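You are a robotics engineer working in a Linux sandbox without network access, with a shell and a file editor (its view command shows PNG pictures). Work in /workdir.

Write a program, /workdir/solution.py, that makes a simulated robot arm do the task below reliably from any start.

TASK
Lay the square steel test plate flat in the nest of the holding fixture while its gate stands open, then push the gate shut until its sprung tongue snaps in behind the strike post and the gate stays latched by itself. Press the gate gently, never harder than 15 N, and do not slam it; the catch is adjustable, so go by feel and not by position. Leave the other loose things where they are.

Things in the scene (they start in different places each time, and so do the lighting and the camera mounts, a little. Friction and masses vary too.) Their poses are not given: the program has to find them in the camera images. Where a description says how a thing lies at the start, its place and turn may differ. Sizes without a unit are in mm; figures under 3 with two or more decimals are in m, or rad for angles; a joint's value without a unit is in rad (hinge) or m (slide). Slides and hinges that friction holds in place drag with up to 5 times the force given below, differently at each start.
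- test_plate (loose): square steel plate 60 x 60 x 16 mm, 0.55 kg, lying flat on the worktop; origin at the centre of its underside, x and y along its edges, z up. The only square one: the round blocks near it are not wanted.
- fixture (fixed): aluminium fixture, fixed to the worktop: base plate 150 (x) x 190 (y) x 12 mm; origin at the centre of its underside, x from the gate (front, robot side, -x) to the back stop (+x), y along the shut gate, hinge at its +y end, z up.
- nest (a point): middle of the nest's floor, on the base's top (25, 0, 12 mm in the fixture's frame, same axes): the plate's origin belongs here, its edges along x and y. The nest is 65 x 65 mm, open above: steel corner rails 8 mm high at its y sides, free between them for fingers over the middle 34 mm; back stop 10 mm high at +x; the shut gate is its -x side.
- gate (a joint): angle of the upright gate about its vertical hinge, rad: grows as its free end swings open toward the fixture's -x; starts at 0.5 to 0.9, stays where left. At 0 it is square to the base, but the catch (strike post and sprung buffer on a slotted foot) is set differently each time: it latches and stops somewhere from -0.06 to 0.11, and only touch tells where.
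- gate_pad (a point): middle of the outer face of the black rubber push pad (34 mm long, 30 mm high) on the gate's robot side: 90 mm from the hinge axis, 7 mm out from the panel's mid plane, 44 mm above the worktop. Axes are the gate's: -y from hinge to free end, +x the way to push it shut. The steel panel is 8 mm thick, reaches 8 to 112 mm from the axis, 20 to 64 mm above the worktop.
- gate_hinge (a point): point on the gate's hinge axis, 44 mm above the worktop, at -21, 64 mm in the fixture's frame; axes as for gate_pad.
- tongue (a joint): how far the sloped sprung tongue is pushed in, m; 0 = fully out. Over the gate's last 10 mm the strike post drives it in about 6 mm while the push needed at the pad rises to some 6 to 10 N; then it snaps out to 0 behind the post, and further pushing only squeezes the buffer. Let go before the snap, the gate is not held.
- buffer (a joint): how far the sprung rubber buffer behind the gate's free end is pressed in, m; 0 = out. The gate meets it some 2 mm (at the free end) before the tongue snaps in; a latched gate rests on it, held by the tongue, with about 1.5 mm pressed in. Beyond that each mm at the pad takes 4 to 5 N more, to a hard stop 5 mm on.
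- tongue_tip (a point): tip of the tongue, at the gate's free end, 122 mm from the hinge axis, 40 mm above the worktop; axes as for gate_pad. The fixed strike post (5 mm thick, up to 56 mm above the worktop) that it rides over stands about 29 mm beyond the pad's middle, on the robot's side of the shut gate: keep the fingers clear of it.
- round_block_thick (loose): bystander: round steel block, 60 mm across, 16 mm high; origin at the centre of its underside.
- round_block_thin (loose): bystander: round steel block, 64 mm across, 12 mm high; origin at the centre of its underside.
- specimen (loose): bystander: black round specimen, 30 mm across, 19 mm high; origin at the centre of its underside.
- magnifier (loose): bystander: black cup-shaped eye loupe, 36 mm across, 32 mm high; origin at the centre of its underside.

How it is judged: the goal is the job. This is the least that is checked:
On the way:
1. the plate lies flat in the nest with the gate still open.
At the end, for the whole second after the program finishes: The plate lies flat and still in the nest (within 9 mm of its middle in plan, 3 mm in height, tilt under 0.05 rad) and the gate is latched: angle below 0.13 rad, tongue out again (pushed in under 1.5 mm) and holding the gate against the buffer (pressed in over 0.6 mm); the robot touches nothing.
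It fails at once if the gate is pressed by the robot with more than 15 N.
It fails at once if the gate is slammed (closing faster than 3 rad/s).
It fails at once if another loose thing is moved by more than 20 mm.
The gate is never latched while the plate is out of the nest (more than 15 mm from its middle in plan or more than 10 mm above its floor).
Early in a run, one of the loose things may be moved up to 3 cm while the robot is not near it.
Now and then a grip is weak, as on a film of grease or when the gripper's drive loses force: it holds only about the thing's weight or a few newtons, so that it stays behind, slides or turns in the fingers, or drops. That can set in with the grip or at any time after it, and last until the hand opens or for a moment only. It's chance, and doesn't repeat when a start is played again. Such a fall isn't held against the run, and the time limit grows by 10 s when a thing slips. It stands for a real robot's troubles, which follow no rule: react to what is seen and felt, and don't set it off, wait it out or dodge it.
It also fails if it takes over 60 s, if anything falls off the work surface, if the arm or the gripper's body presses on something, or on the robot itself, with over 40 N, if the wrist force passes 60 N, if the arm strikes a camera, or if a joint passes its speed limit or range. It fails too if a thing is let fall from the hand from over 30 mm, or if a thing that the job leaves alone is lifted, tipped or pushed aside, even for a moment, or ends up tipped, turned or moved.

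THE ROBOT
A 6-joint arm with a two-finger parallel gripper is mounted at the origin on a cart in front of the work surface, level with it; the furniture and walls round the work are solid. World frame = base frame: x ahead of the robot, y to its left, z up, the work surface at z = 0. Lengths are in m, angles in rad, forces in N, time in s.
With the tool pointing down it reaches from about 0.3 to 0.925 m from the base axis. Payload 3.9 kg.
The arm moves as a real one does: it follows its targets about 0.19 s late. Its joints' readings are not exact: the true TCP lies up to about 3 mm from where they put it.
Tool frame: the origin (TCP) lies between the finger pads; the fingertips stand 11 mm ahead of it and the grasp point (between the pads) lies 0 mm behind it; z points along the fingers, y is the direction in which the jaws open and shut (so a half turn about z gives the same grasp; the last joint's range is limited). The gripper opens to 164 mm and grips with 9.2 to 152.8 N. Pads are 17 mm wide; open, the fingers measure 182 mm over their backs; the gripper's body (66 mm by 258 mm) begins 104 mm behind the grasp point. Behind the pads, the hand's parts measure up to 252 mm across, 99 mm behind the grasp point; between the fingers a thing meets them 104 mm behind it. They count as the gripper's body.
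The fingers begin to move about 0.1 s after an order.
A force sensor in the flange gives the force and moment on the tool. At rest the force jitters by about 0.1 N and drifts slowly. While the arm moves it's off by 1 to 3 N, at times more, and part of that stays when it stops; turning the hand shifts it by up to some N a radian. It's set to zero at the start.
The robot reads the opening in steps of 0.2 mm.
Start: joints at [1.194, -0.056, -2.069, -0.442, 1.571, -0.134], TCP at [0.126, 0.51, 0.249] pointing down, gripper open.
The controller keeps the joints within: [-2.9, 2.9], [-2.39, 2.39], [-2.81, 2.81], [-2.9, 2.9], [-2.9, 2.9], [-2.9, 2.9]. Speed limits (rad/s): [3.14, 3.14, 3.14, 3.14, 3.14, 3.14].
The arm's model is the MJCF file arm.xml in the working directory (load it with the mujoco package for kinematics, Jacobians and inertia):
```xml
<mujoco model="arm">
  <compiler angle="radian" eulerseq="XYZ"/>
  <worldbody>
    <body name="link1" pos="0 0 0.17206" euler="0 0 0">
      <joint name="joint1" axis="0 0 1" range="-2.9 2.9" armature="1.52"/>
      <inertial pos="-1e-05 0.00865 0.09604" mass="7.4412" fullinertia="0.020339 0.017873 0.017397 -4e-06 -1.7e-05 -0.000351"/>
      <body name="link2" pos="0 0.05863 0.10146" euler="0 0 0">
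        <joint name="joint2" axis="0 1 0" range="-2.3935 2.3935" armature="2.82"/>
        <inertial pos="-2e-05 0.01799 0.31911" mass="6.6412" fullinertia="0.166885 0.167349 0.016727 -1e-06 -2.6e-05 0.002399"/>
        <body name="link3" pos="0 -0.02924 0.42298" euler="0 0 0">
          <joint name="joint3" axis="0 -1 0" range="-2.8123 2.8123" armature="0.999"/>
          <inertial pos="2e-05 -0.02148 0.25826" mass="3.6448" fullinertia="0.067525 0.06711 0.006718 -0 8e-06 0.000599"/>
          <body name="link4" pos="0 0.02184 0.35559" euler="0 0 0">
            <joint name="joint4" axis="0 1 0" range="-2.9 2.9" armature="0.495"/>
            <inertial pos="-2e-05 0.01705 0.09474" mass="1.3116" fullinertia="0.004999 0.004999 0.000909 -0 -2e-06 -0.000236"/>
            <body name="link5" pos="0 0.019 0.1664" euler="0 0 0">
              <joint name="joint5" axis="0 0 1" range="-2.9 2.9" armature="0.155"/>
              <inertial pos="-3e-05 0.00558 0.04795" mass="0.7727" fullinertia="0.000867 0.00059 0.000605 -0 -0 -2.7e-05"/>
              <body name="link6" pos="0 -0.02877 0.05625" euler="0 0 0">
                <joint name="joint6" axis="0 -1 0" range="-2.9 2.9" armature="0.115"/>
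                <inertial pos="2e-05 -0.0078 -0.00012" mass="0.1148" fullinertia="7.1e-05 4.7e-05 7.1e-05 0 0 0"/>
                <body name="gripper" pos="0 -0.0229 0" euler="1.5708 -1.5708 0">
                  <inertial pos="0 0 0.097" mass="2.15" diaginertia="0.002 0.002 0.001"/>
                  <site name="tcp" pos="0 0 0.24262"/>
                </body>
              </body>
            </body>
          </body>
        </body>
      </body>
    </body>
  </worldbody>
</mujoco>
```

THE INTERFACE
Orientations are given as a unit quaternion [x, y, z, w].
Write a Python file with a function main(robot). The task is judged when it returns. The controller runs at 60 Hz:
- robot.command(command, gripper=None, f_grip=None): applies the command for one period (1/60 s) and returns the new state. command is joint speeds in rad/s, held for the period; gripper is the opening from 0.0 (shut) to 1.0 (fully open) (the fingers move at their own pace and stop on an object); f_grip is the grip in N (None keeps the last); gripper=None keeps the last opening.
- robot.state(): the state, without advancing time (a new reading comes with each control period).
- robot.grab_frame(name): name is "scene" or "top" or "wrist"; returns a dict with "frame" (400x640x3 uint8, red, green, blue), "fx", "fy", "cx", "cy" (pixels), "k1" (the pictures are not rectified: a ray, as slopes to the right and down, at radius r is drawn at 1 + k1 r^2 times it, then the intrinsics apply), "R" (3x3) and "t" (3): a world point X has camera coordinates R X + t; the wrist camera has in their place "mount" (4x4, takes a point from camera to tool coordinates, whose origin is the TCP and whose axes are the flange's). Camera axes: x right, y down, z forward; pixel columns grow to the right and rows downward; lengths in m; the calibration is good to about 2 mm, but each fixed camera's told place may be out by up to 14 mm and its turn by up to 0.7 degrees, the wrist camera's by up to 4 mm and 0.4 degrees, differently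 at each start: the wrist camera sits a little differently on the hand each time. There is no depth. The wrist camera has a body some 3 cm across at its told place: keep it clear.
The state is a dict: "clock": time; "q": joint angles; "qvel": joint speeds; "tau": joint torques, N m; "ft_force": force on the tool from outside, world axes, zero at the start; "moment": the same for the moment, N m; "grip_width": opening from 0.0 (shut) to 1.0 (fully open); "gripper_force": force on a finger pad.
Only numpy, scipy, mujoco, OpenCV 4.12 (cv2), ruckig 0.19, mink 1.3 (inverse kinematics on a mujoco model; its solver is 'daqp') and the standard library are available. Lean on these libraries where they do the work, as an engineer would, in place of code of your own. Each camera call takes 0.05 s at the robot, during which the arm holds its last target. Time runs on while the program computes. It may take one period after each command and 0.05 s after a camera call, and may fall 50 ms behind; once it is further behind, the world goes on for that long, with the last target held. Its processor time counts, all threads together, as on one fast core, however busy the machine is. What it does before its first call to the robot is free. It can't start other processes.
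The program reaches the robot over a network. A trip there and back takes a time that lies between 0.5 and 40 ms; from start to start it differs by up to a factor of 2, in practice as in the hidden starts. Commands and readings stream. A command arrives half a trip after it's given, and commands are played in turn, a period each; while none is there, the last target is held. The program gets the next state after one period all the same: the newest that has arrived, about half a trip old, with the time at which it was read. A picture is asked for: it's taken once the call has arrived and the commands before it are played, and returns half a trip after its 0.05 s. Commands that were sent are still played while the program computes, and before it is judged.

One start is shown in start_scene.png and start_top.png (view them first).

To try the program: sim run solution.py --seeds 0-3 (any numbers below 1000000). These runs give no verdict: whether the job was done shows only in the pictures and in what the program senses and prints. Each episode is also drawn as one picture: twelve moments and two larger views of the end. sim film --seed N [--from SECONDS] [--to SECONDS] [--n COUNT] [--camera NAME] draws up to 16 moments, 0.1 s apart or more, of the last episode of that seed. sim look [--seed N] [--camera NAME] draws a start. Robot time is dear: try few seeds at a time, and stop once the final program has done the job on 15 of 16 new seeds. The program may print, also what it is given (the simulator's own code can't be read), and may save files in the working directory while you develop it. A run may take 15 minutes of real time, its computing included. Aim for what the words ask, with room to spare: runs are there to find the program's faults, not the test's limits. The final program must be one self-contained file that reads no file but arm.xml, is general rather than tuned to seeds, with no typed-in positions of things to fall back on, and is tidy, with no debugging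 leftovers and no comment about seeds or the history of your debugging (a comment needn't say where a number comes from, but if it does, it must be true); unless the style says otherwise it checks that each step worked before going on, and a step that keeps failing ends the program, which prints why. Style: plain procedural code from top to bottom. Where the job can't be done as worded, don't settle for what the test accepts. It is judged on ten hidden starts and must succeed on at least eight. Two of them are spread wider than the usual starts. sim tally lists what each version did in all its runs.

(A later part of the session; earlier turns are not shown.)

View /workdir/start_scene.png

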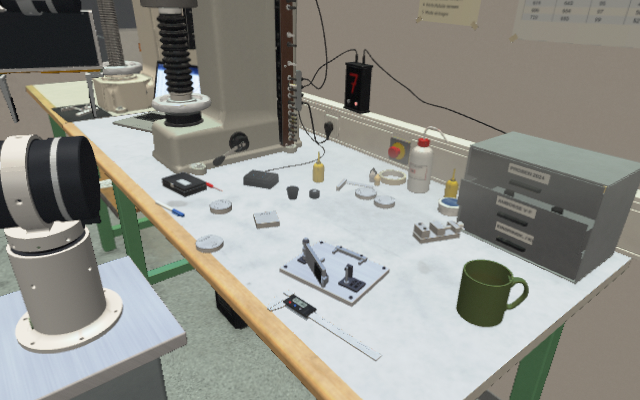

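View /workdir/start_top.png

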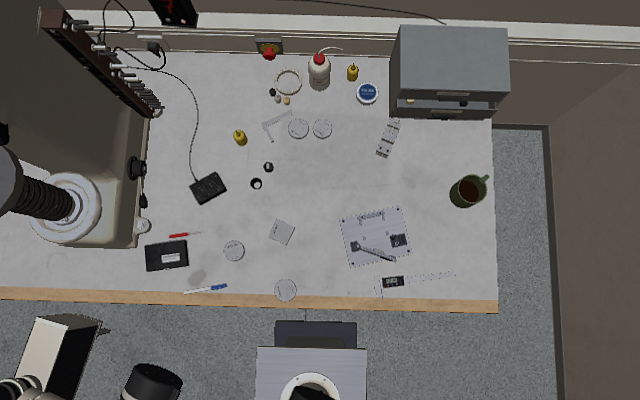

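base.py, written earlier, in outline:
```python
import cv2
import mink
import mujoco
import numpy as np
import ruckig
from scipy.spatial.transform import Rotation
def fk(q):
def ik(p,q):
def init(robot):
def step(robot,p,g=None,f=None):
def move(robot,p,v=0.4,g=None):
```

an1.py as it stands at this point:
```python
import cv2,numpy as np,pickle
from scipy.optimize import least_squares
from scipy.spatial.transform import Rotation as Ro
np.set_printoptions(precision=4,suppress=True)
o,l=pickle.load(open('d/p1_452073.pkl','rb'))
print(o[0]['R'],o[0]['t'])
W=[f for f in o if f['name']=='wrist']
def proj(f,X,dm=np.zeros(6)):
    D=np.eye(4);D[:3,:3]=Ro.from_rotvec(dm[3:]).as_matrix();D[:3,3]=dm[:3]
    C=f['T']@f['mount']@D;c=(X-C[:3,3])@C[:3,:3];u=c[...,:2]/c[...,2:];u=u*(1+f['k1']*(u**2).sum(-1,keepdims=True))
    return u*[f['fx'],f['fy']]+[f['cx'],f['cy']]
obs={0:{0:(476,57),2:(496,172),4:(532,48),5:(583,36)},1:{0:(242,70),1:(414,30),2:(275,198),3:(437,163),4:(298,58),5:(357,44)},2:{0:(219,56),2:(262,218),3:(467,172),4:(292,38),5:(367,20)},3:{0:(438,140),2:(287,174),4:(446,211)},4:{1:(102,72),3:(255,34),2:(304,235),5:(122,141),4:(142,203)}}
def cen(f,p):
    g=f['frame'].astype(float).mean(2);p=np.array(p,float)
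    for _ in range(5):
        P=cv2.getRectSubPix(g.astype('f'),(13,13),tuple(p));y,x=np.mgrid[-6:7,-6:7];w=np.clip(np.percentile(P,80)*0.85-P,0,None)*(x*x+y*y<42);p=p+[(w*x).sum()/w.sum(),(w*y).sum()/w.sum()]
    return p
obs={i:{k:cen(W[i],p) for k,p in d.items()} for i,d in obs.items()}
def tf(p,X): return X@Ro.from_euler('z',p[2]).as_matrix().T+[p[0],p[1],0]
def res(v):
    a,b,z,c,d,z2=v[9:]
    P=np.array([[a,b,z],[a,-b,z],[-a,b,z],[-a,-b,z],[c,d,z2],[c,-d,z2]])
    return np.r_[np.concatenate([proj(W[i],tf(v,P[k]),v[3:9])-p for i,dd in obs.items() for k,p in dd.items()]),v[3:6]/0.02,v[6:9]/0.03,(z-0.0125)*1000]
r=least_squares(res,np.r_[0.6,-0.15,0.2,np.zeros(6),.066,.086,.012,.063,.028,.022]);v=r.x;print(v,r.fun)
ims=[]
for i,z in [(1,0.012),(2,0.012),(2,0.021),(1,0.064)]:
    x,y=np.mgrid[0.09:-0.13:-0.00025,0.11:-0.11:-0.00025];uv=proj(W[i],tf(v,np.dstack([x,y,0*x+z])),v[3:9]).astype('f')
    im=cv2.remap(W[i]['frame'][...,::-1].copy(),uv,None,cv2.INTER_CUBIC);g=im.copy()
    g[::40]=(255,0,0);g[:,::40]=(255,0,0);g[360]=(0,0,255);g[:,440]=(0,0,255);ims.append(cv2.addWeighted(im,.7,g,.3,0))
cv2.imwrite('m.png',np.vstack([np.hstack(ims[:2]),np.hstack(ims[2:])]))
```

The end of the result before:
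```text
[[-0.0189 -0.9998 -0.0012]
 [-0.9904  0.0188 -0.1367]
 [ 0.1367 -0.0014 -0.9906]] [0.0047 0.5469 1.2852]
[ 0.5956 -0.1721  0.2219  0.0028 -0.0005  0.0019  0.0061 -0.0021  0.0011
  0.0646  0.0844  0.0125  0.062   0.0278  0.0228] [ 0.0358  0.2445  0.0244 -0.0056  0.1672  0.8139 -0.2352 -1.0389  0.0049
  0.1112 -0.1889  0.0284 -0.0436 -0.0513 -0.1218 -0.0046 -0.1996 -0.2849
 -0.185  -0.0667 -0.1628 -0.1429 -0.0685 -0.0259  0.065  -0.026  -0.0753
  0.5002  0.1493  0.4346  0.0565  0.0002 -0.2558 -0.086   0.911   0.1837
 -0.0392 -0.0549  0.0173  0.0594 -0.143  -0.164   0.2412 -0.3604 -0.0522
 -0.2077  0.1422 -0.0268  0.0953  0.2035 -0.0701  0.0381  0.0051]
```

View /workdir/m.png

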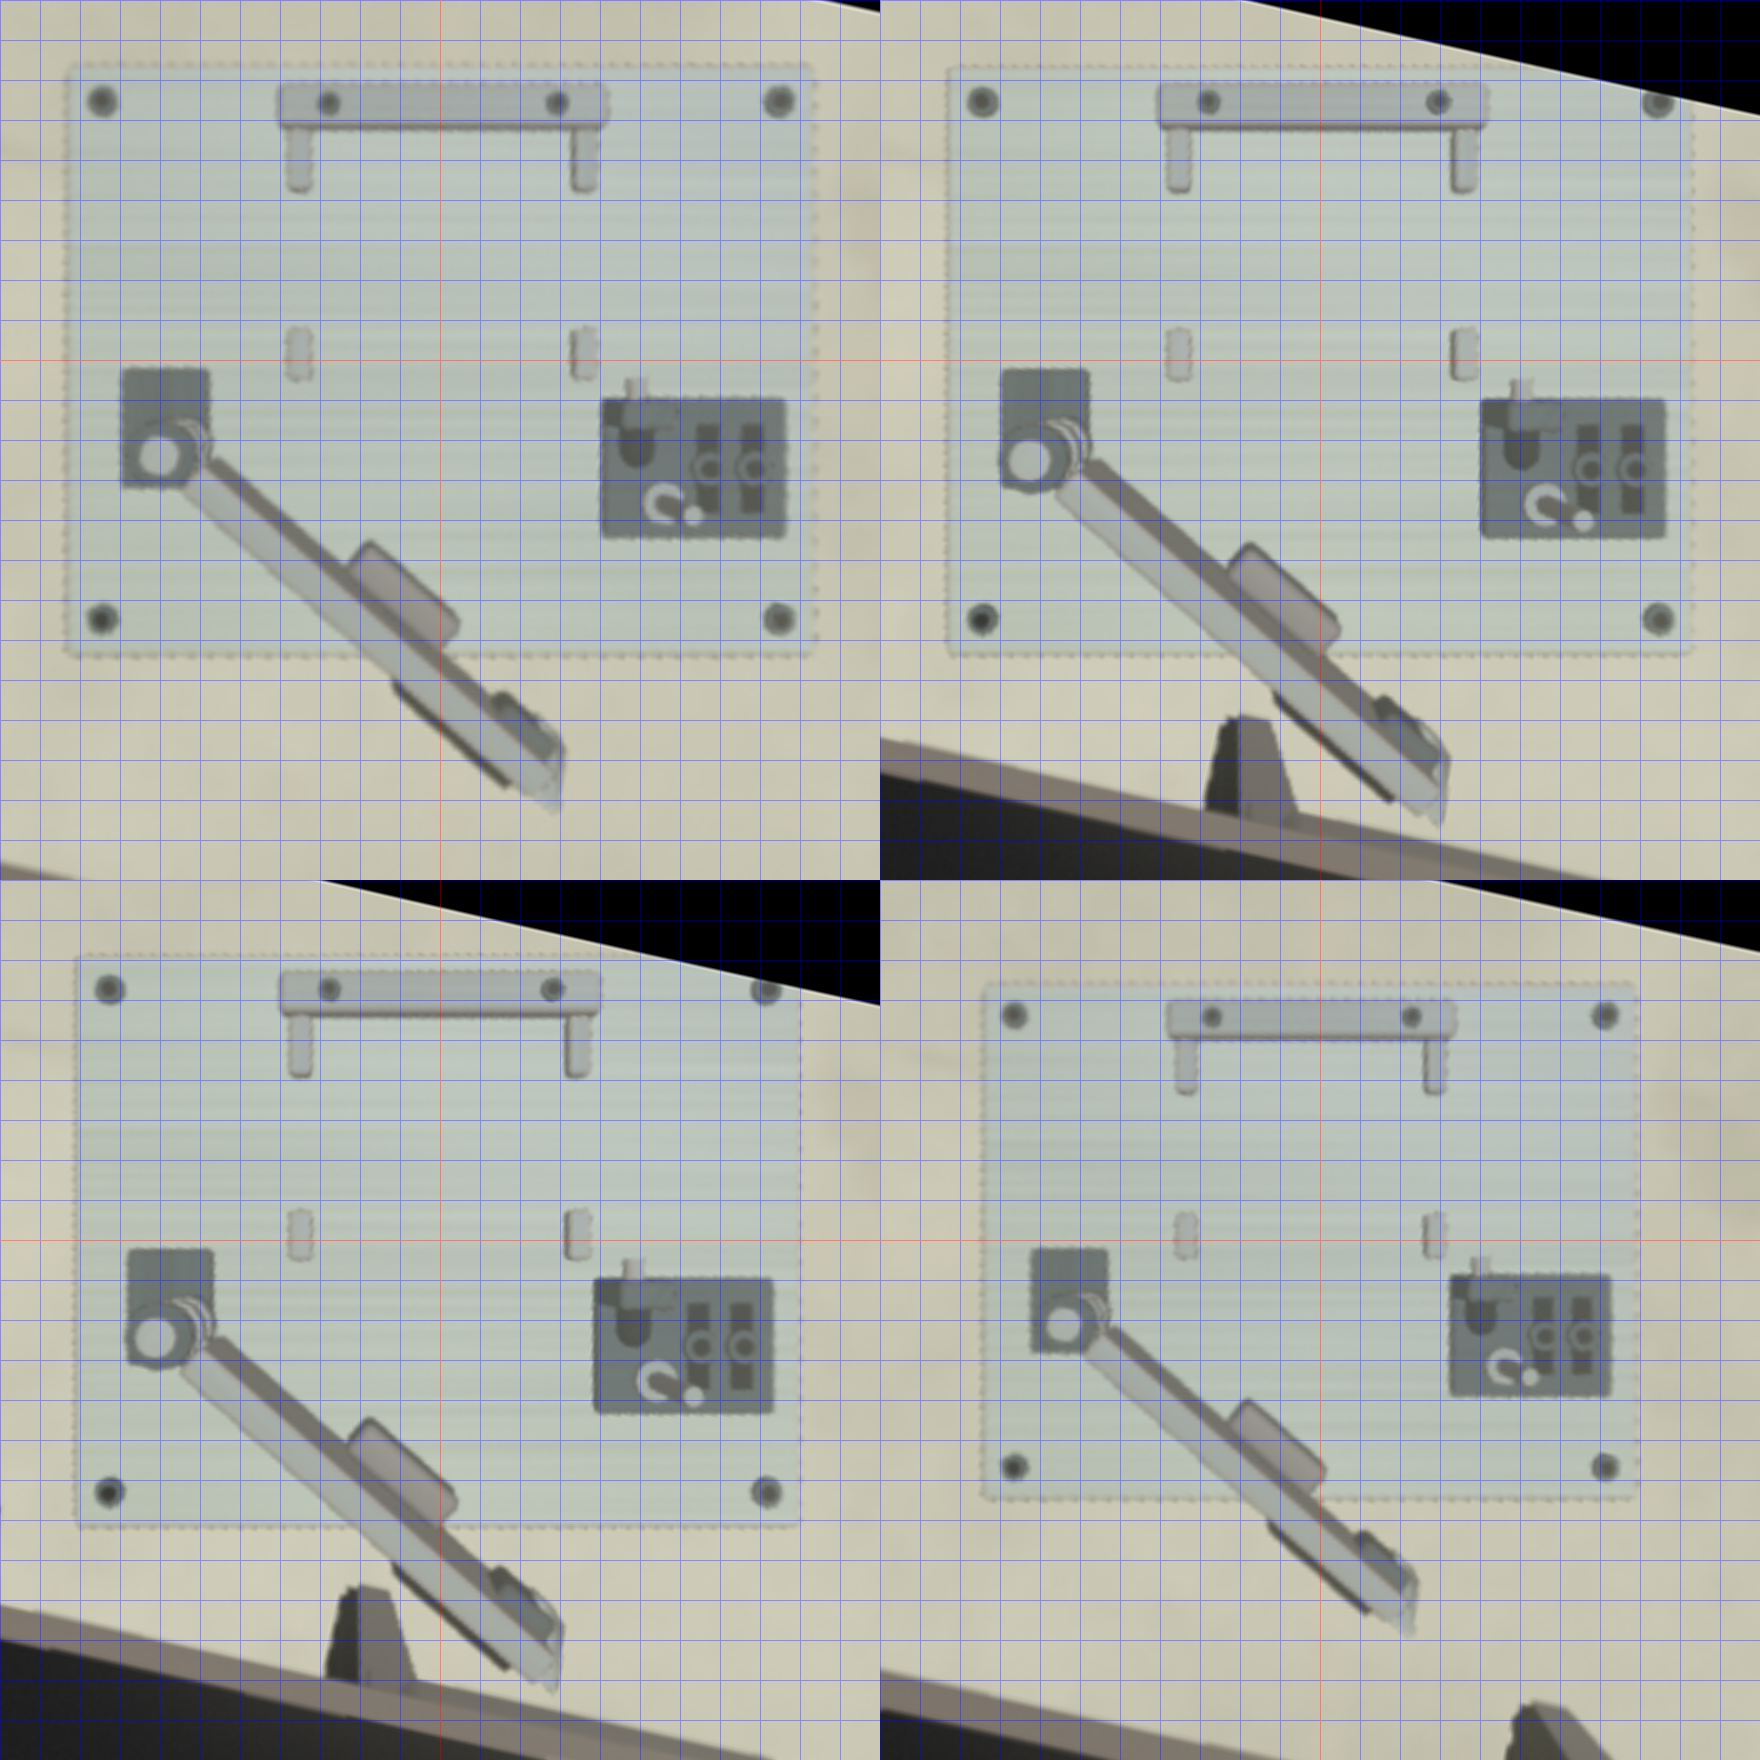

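```bash
cd /workdir; mkdir -p tops; for i in 1 2 3 4 5 6; do cp pics/look_$i.png tops/$i.png; done; for s in $(seq 7 30); do f=$(sim look --seed $s --camera top | sed 's/picture: //'); cp $f tops/$s.png; done
cat > vis.py <<'E'
import cv2,numpy as np
from scipy.spatial.transform import Rotation
SCREWS=np.array([[65,85,12.5],[65,-85,12.5],[-65,85,12.5],[-65,-85,12.5],[62.5,28,22.5],[62.5,-28,22.5]])/1000
def frame_at(x,y,z=0.,yaw=0.):
    c,s=np.cos(yaw),np.sin(yaw);return np.array([[c,-s,0,x],[s,c,0,y],[0,0,1,z],[0,0,0,1]])
def apply(T,p): return np.asarray(p)@T[:3,:3].T+T[:3,3]
def project(view,X):
    c=apply(np.linalg.inv(view['pose']),X);u=c[...,:2]/c[...,2:];u=u*(1+view['k1']*(u**2).sum(-1,keepdims=True))
    return u*[view['fx'],view['fy']]+[view['cx'],view['cy']]
def plan_view(view,T,half,res):
    a=np.arange(-half,half+res/2,res);x,y=np.meshgrid(a,a,indexing='ij');P=apply(T,np.dstack([x,y,0*x]))
    uv=project(view,P).astype('f')
    return cv2.remap(view['image'],uv,None,cv2.INTER_LINEAR,borderMode=cv2.BORDER_REPLICATE),P
def spot_fixture(view):
    res=0.0025
    x,y=np.mgrid[-29:30,-37:38]*res
    t=np.ones(x.shape,'f')
    t[(abs(x+0.027)<0.017)&(abs(y+0.063)<0.023)]=0.3
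    t[(abs(x+0.018)<0.015)&(abs(y-0.068)<0.011)]=0.3
    dots=np.zeros(x.shape,'f')
    for s in SCREWS: dots+=np.exp(-((x-s[0])**2+(y-s[1])**2)/(2*0.003**2))
    best=(-1,)
    for yaw in np.arange(-1.0,1.01,0.04):
        im,P=plan_view(view,frame_at(0.58,0,0.014,yaw),0.45,res);g=im.mean(2)
        a=cv2.matchTemplate(g,t,cv2.TM_CCOEFF_NORMED)
        bh=np.minimum(cv2.morphologyEx(g,cv2.MORPH_BLACKHAT,np.ones((5,5))),0.4)
        b=cv2.matchTemplate(bh,dots/dots.sum(),cv2.TM_CCORR)
        sc=np.maximum(a,0)*b
        i,j=np.unravel_index(sc.argmax(),sc.shape)
        if sc[i,j]>best[0]: best=(sc[i,j],*P[i+29,j+37,:2],yaw,a[i,j],b[i,j])
    return best
def spot_plates(view,centre,half,res,z=0.016):
    n=round(0.03/res);out=[]
    for yaw in np.arange(0,np.pi/2-0.01,np.pi/36):
        im,P=plan_view(view,frame_at(*centre,z,yaw),half,res)
        gx=np.linalg.norm(cv2.Sobel(im,-1,0,1),axis=2)/8;gy=np.linalg.norm(cv2.Sobel(im,-1,1,0),axis=2)/8
        e=(gx-gy)/(gx+gy+0.02)
        ex=cv2.dilate(cv2.blur(e,(n-1,1)),np.ones((3,1)));ey=cv2.dilate(cv2.blur(-e,(1,n-1)),np.ones((1,3)))
        parts=np.array([np.roll(ex,(a*n,b*n//2),(0,1)) for a in(-1,1) for b in(-1,1)]+[np.roll(ey,(b*n//2,a*n),(0,1)) for a in(-1,1) for b in(-1,1)])
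        sc=(parts.mean(0)+parts.min(0))[n:-n,n:-n]/2
        for _ in range(3):
            i,j=np.unravel_index(sc.argmax(),sc.shape);out.append((sc[i,j],*P[i+n,j+n,:2],yaw));sc[max(0,i-n):i+n,max(0,j-n):j+n]=-1
    keep=[]
    for o in sorted(out,reverse=True):
        if all(np.hypot(o[1]-k[1],o[2]-k[2])>0.03 for k in keep):keep.append(o)
    return keep[:3]
if __name__=='__main__':
    import pickle,time
    np.set_printoptions(precision=3,suppress=True,linewidth=200)
    f=pickle.load(open('d/p1_452073.pkl','rb'))[0][0];T=np.eye(4);T[:3,:3]=f['R'];T[:3,3]=f['t'];f['pose']=np.linalg.inv(T);ims=[]
    for s in range(1,31):
        im=cv2.imread(f'tops/{s}.png');f['image']=np.log(im[...,::-1].astype('f')+10)
        t=time.process_time();a=spot_fixture(f);t1=time.process_time();b=spot_plates(f,(0.55,0.05),0.4,0.0025);print(s,np.array(a),np.array(b[0]),np.array(b[1]),round(t1-t,2),round(time.process_time()-t1,2))
        sq=np.array([[1,1,0],[1,-1,0],[-1,-1,0],[-1,1,0]])
        for T,h in[(frame_at(a[1],a[2],.012,a[3]),[.08,.1,0]),(frame_at(*b[0][1:3],.016,b[0][3]),[.038,.038,0])]:
            cv2.polylines(im,[np.round(project(f,apply(T,sq*h))).astype('i')],True,(0,0,255))
        ims.append(im[110:320,170:470])
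    cv2.imwrite('m.png',np.vstack([np.hstack(ims[i:i+5]) for i in range(0,30,5)]))
E
python vis.py
```

View /workdir/m.png

```text
1 [ 0.168  0.588 -0.154  0.2    0.692  0.243] [0.381 0.612 0.337 0.524] [ 0.371  0.922 -0.134  0.524] 1.51 0.41
2 [ 0.136  0.6   -0.063 -0.2    0.62   0.22 ] [0.554 0.598 0.322 0.611] [0.505 0.577 0.347 0.611] 1.44 0.47
3 [ 0.173  0.597 -0.112  0.04   0.718  0.241] [0.427 0.585 0.344 0.524] [0.387 0.606 0.308 0.436] 1.55 0.46
4 [ 0.198  0.522 -0.009 -0.2    0.762  0.26 ] [0.438 0.57  0.336 0.524] [0.397 0.417 0.219 0.087] 1.63 0.49
5 [ 0.124  0.597 -0.07  -0.12   0.601  0.207] [0.473 0.574 0.338 0.611] [ 0.416  0.575 -0.128  1.484] 1.52 0.49
6 [ 0.107  0.571 -0.12  -0.12   0.529  0.202] [0.416 0.617 0.321 0.436] [ 0.366  0.9   -0.15   0.175] 1.56 0.55
7 [ 0.219  0.635  0.014 -0.16   0.813  0.269] [0.472 0.61  0.352 0.611] [0.418 0.496 0.056 1.222] 1.86 0.52
8 [0.126 0.563 0.012 0.16  0.507 0.249] [0.407 0.577 0.338 0.611] [0.379 0.497 0.235 0.436] 1.83 0.55
9 [ 0.118  0.528 -0.135  0.12   0.52   0.227] [0.489 0.444 0.171 0.087] [0.484 0.605 0.299 0.611] 1.77 0.49
10 [ 0.125  0.602 -0.145 -0.16   0.588  0.213] [0.418 0.577 0.368 0.611] [0.415 0.412 0.293 0.698] 1.65 0.47
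11 [ 0.219  0.526 -0.024 -0.28   0.809  0.271] [0.422 0.585 0.322 0.611] [0.415 0.565 0.347 0.611] 1.57 0.53
12 [ 0.168  0.516 -0.125 -0.2    0.791  0.213] [0.511 0.592 0.348 0.611] [0.393 0.61  0.321 0.611] 1.76 0.46
13 [ 0.205  0.646 -0.02  -0.12   0.778  0.263] [0.529 0.495 0.065 0.   ] [0.382 0.946 0.099 0.698] 1.63 0.47
14 [ 0.17   0.524 -0.238  0.2    0.653  0.26 ] [0.45  0.558 0.352 0.524] [0.401 0.577 0.325 0.611] 1.5 0.47
15 [ 0.17   0.555 -0.061 -0.24   0.755  0.226] [0.36  0.599 0.316 0.611] [ 0.355  0.902 -0.152  0.611] 1.52 0.53
16 [ 0.124  0.595 -0.069 -0.08   0.539  0.23 ] [0.505 0.605 0.311 0.611] [0.416 0.461 0.213 1.484] 1.78 0.49
17 [ 0.2    0.61  -0.128 -0.08   0.772  0.259] [0.46  0.608 0.325 0.611] [ 0.376  0.915 -0.145  0.   ] 1.32 0.42
18 [ 0.094  0.621 -0.052 -0.2    0.496  0.189] [0.39  0.462 0.224 1.309] [0.375 0.595 0.313 0.524] 1.31 0.33
19 [ 0.142  0.554 -0.143 -0.2    0.668  0.212] [0.455 0.512 0.259 0.698] [ 0.384  0.884 -0.132  0.262] 1.18 0.34
20 [ 0.17   0.553 -0.075  0.     0.767  0.221] [0.471 0.581 0.359 0.611] [0.437 0.46  0.203 1.047] 1.46 0.49
21 [ 0.143  0.508  0.012 -0.24   0.682  0.209] [0.38  0.906 0.1   0.96 ] [0.374 0.574 0.353 0.524] 1.58 0.46
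22 [ 0.128  0.615 -0.059  0.04   0.572  0.225] [0.507 0.572 0.343 0.524] [0.475 0.588 0.314 0.611] 1.51 0.51
23 [ 0.124  0.564 -0.171 -0.24   0.614  0.202] [0.48  0.601 0.366 0.436] [0.466 0.618 0.337 0.524] 1.63 0.53
24 [ 0.183  0.533 -0.042  0.     0.72   0.255] [0.463 0.598 0.337 0.524] [0.391 0.614 0.304 0.524] 1.76 0.39
25 [ 0.128  0.565 -0.252 -0.12   0.637  0.201] [0.454 0.616 0.331 0.611] [ 0.386  0.544 -0.311  1.484] 1.49 0.48
26 [ 0.14   0.508 -0.073  0.08   0.628  0.223] [0.603 0.576 0.349 0.611] [0.546 0.407 0.144 0.785] 1.69 0.49
27 [ 0.105  0.558 -0.055 -0.12   0.481  0.219] [0.452 0.615 0.337 0.611] [0.426 0.402 0.29  0.436] 1.69 0.45
28 [ 0.21   0.515  0.018 -0.24   0.812  0.259] [0.447 0.402 0.2   0.873] [0.428 0.577 0.368 0.611] 1.42 0.54
29 [ 0.142  0.522 -0.201 -0.16   0.62   0.229] [0.548 0.566 0.342 0.611] [0.511 0.458 0.1   1.047] 1.48 0.44
30 [ 0.113  0.585 -0.162  0.     0.545  0.208] [0.428 0.612 0.317 0.524] [0.416 0.538 0.03  0.698] 1.51 0.43
```

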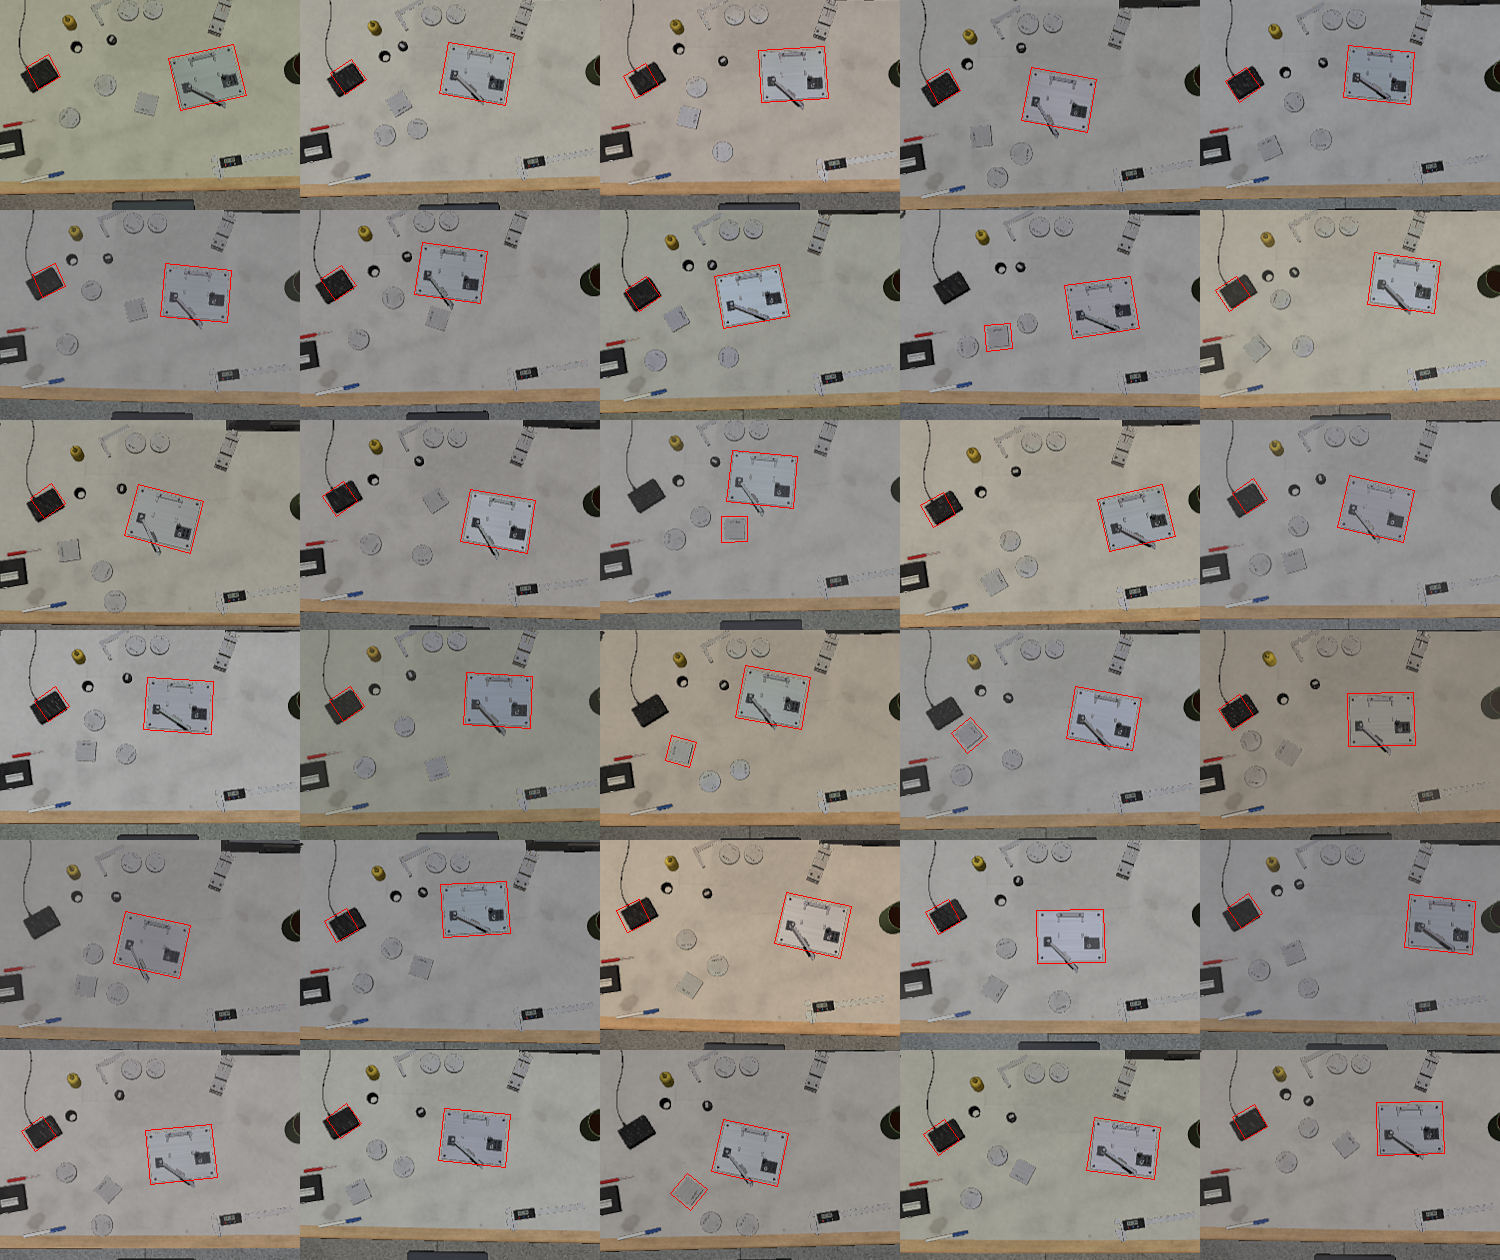

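```bash
cd /workdir; python - <<'E'
s=open('vis.py').read()
s=s.replace("        sc=(parts.mean(0)+parts.min(0))[n:-n,n:-n]/2\n","        g=im.mean(2);off=cv2.blur(abs(g-np.median(g)),(3*n//2,3*n//2))\n        sc=((parts.mean(0)+parts.min(0))/2-np.maximum(off-0.3,0))[n:-n,n:-n]\n")
s=s.replace("a=spot_fixture(f);","a=(0,0,0,0);").replace("(0.55,0.05),0.4,","(0.5,0.1),0.32,")
open('vis.py','w').write(s)
E
python vis.py | cut -c1-3,13-; python -c "
import cv2,numpy as np,pickle
o,l=pickle.load(open('d/p1_452073.pkl','rb'))
W=[f['frame'][...,::-1] for f in o if f['name']=='wrist']
c=[W[0][117:217,348:448],W[1][120:220,124:224],W[2][134:234,84:184],W[3][0:100,270:370]]
cv2.imwrite('m2.png',np.hstack([cv2.resize(cv2.convertScaleAbs(np.maximum(i,120),alpha=2.5,beta=-300),None,fx=5,fy=5,interpolation=0) for i in c]))"
```

View /workdir/m2.png

```text
1 [[0.381 0.51  0.03  1.309] [0.294 0.471 0.257 1.134] 0.0 0.31
2 [[0.336 0.514 0.17  0.436] [0.302 0.777 0.07  0.524] 0.0 0.3
3 [[0.327 0.475 0.201 1.396] [0.299 0.781 0.063 0.524] 0.0 0.3
4 [[0.359 0.417 0.221 0.087] [0.319 0.756 0.079 1.222] 0.0 0.37
5 [[0.363 0.384 0.255 0.524] [0.317 0.772 0.067 1.134] 0.0 0.29
6 [[0.29  0.522 0.061 0.175] [0.288 0.788 0.066 0.96 ] 0.0 0.28
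7 [[0.439 0.497 0.056 1.222] [0.29  0.795 0.095 0.96 ] 0.0 0.3
8 [[0.386 0.5   0.236 0.524] [0.292 0.768 0.077 1.134] 0.0 0.3
9 [[0.485 0.444 0.17  0.087] [0.285 0.22  0.173 0.   ] 0.0 0.29
10  [0.414 0.409 0.298 0.698] [0.296 0.559 0.224 0.698] 0.0 0.3
11  [0.41  0.436 0.255 0.087] [0.313 0.76  0.06  0.524] 0.0 0.28
12  [0.332 0.581 0.062 0.611] [0.29  0.418 0.102 1.134] 0.0 0.3
13  [0.529 0.495 0.065 0.   ] [0.29  0.532 0.168 1.396] 0.0 0.31
14  [0.342 0.341 0.185 0.524] [ 0.296  0.759 -0.004  0.524] 0.0 0.29
15  [0.29  0.394 0.284 1.309] [0.278 0.403 0.183 0.262] 0.0 0.3
16  [0.417 0.463 0.207 0.087] [0.299 0.781 0.056 0.262] 0.0 0.31
17  [0.306 0.793 0.068 0.436] [0.287 0.414 0.264 1.134] 0.0 0.29
18  [0.397 0.461 0.224 1.309] [0.308 0.372 0.136 1.222] 0.0 0.31
19  [0.448 0.51  0.259 0.698] [0.284 0.766 0.074 1.484] 0.0 0.31
20  [0.433 0.458 0.202 1.047] [ 0.306  0.575 -0.072  0.   ] 0.0 0.29
21  [0.336 0.39  0.208 1.396] [0.281 0.905 0.102 0.785] 0.0 0.33
22  [0.467 0.444 0.105 1.309] [0.333 0.758 0.057 1.222] 0.0 0.3
23  [0.419 0.391 0.198 0.96 ] [0.304 0.788 0.075 0.96 ] 0.0 0.29
24  [0.373 0.381 0.183 0.96 ] [0.304 0.497 0.148 0.96 ] 0.0 0.29
25  [0.392 0.487 0.188 0.349] [ 0.321  0.306 -0.203  0.087] 0.0 0.35
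26  [0.561 0.406 0.144 0.785] [0.318 0.77  0.072 0.873] 0.0 0.36
27  [0.429 0.401 0.291 0.524] [0.303 0.527 0.238 1.309] 0.0 0.36
28  [0.438 0.403 0.198 0.873] [0.326 0.779 0.087 1.309] 0.0 0.36
29  [0.515 0.458 0.101 1.047] [ 0.297  0.758 -0.009  0.175] 0.0 0.36
30  [0.419 0.536 0.029 0.698] [0.307 0.785 0.054 1.047] 0.0 0.38
```

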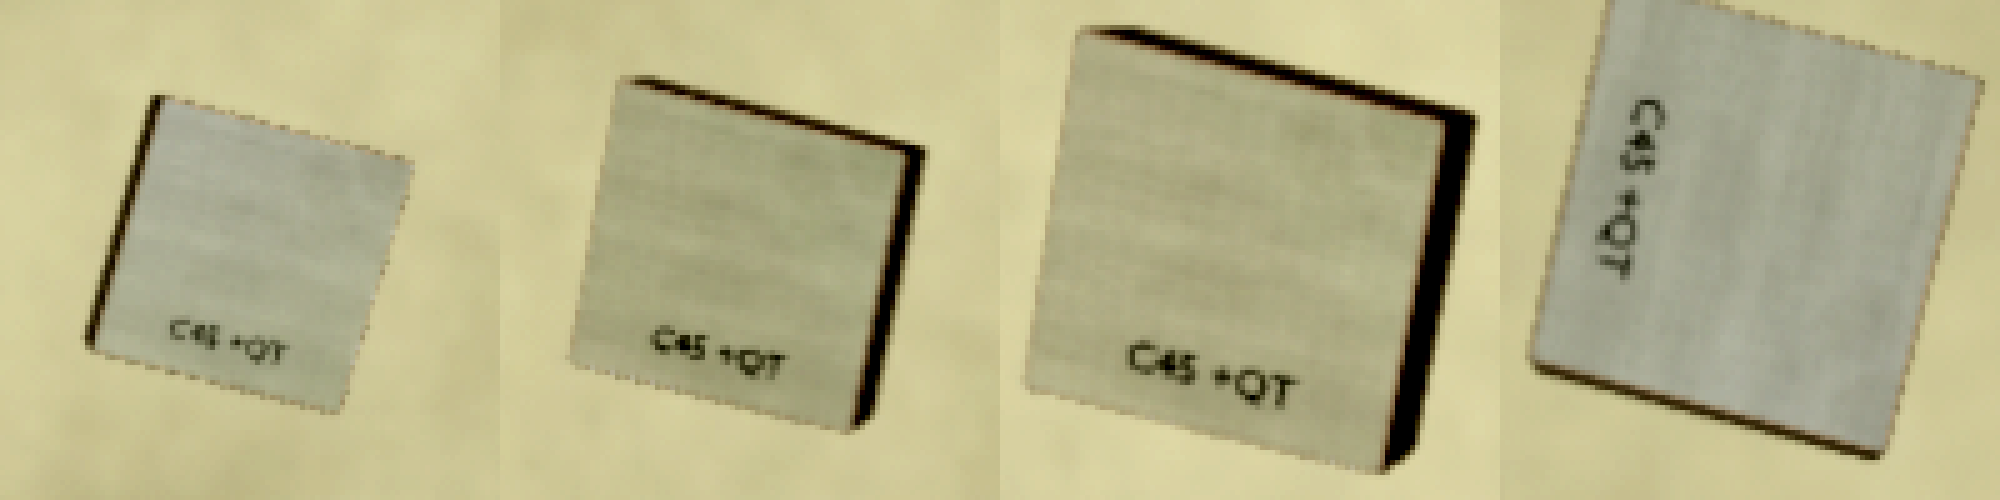

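```bash
cd /workdir; python -c "import matplotlib" ; cat > plot.py <<'E'
import cv2,numpy as np
def plot(panels,fn='m.png',W=1500,H=280):
    out=[]
    for title,x,Y in panels:
        Y=np.array(Y,float).reshape(len(x),-1);x=np.array(x);im=np.full((H,W,3),255,'u1');lo,hi=Y.min(),Y.max()+1e-9
        px=lambda v:60+(v-x.min())/np.ptp(x)*(W-80);py=lambda v:H-25-(v-lo)/(hi-lo)*(H-45)
        for v in np.linspace(lo,hi,6): cv2.line(im,(60,int(py(v))),(W,int(py(v))),(220,)*3);cv2.putText(im,'%.2f'%v,(0,int(py(v))),0,.4,(0,0,0))
        for v in np.linspace(x.min(),x.max(),13): cv2.line(im,(int(px(v)),0),(int(px(v)),H-20),(220,)*3);cv2.putText(im,'%.2f'%v,(int(px(v))-18,H-6),0,.4,(0,0,0))
        for y,c in zip(Y.T,[(0,0,255),(0,150,0),(255,0,0),(0,0,0)]): cv2.polylines(im,[np.c_[px(x),py(y)].astype('i')],False,c,1,cv2.LINE_AA)
        cv2.putText(im,title,(70,14),0,.5,(0,0,0));out.append(im)
    cv2.imwrite(fn,np.vstack(out))
E
python - <<'E'
import pickle,numpy as np
from plot import plot
from base import fk
o,l=pickle.load(open('d/p1_452073.pkl','rb'))
t=np.array([s['clock'] for _,_,s in l]);P=np.array([p for p,_,_ in l]);X=np.array([fk(s['q'])[:3,3] for _,_,s in l]);F=np.array([s['ft_force'] for _,_,s in l])
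k=(t>4)&(t<5.6)
plot([('F',t,F),('err',t,(X-P[:,:3])*1000),('vz',t[k],np.gradient(np.c_[P[k,2],X[k,2]],axis=0)*60),('w',t,[s['grip_width']*164 for _,_,s in l])])
s=open('vis.py').read()
a=s.index("        gx=np.linalg");b=s.index("        parts=")
s=s[:a]+'''        dx=cv2.Sobel(im,-1,0,1,ksize=1)/2;dy=cv2.Sobel(im,-1,1,0,ksize=1)/2
        N=lambda a:np.sqrt((a*a).sum(2))
        def ee(a,b,k,k2):
            g=N(cv2.blur(a,k));return g/(cv2.blur(N(cv2.blur(a,k2))+N(cv2.blur(b,k2)),k)+0.015)
        ex=cv2.dilate(ee(dx,dy,(n-1,1),(3,1)),np.ones((3,1)));ey=cv2.dilate(ee(dy,dx,(1,n-1),(1,3)),np.ones((1,3)))
'''+s[b:]
open('vis2.py','w').write(s)
E
python vis2.py | cut -c1-3,13-
```

View /workdir/m.png

```text
1 [[0.704 0.51  0.03  1.309] [0.624 0.472 0.257 1.396] 0.0 0.47
2 [[0.674 0.515 0.169 0.524] [0.646 0.438 0.116 0.96 ] 0.0 0.46
3 [[ 0.649  0.622 -0.17   0.087] [0.647 0.476 0.205 1.309] 0.0 0.47
4 [[0.671 0.417 0.221 0.087] [0.666 0.298 0.173 0.087] 0.0 0.46
5 [[0.648 0.519 0.185 0.262] [ 0.644  0.768 -0.003  1.309] 0.0 0.42
6 [[0.686 0.524 0.06  0.262] [0.646 0.583 0.193 0.   ] 0.0 0.42
7 [[0.783 0.497 0.056 1.222] [0.609 0.44  0.29  0.611] 0.0 0.46
8 [[0.689 0.499 0.241 0.524] [ 0.656  0.611 -0.049  1.396] 0.0 0.46
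9 [[0.738 0.446 0.173 0.087] [0.638 0.481 0.085 0.262] 0.0 0.44
10  [0.653 0.555 0.225 0.   ] [0.653 0.412 0.294 0.785] 0.0 0.44
11  [0.684 0.436 0.255 0.087] [0.641 0.369 0.156 1.134] 0.0 0.46
12  [0.662 0.419 0.1   1.047] [0.658 0.581 0.06  0.524] 0.0 0.44
13  [0.717 0.497 0.065 1.484] [0.588 0.535 0.165 0.   ] 0.0 0.44
14  [0.691 0.34  0.187 0.524] [0.634 0.459 0.137 0.698] 0.0 0.45
15  [0.671 0.406 0.189 0.262] [0.61  0.504 0.171 0.96 ] 0.0 0.44
16  [0.685 0.462 0.206 1.484] [ 0.649  0.614 -0.136  0.087] 0.0 0.48
17  [0.616 0.41  0.058 0.262] [ 0.599  0.63  -0.192  1.484] 0.0 0.47
18  [0.697 0.461 0.224 1.309] [ 0.625  0.636 -0.125  1.309] 0.0 0.48
19  [0.733 0.51  0.259 0.698] [0.621 0.436 0.128 0.785] 0.0 0.46
20  [0.698 0.457 0.2   0.96 ] [ 0.672  0.57  -0.072  0.   ] 0.0 0.44
21  [0.661 0.389 0.21  1.484] [0.606 0.481 0.182 1.396] 0.0 0.46
22  [0.761 0.444 0.107 1.222] [ 0.62   0.645 -0.115  0.   ] 0.0 0.46
23  [0.702 0.389 0.199 0.96 ] [ 0.674  0.584 -0.176  1.309] 0.0 0.41
24  [ 0.673  0.555 -0.042  0.   ] [0.659 0.499 0.148 0.698] 0.0 0.47
25  [0.715 0.484 0.187 0.349] [0.597 0.381 0.144 0.698] 0.0 0.57
26  [0.753 0.407 0.145 0.873] [0.652 0.462 0.264 1.047] 0.0 0.55
27  [0.727 0.403 0.292 0.524] [0.642 0.528 0.235 0.349] 0.0 0.55
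28  [0.708 0.403 0.201 0.96 ] [0.65  0.539 0.012 1.309] 0.0 0.55
29  [0.746 0.458 0.101 1.047] [ 0.615  0.758 -0.012  0.262] 0.0 0.56
30  [0.679 0.54  0.029 0.698] [0.633 0.591 0.143 0.96 ] 0.0 0.56
Traceback (most recent call last):
  File "<string>", line 1, in <module>
    import matplotlib
ModuleNotFoundError: No module named 'matplotlib'
```

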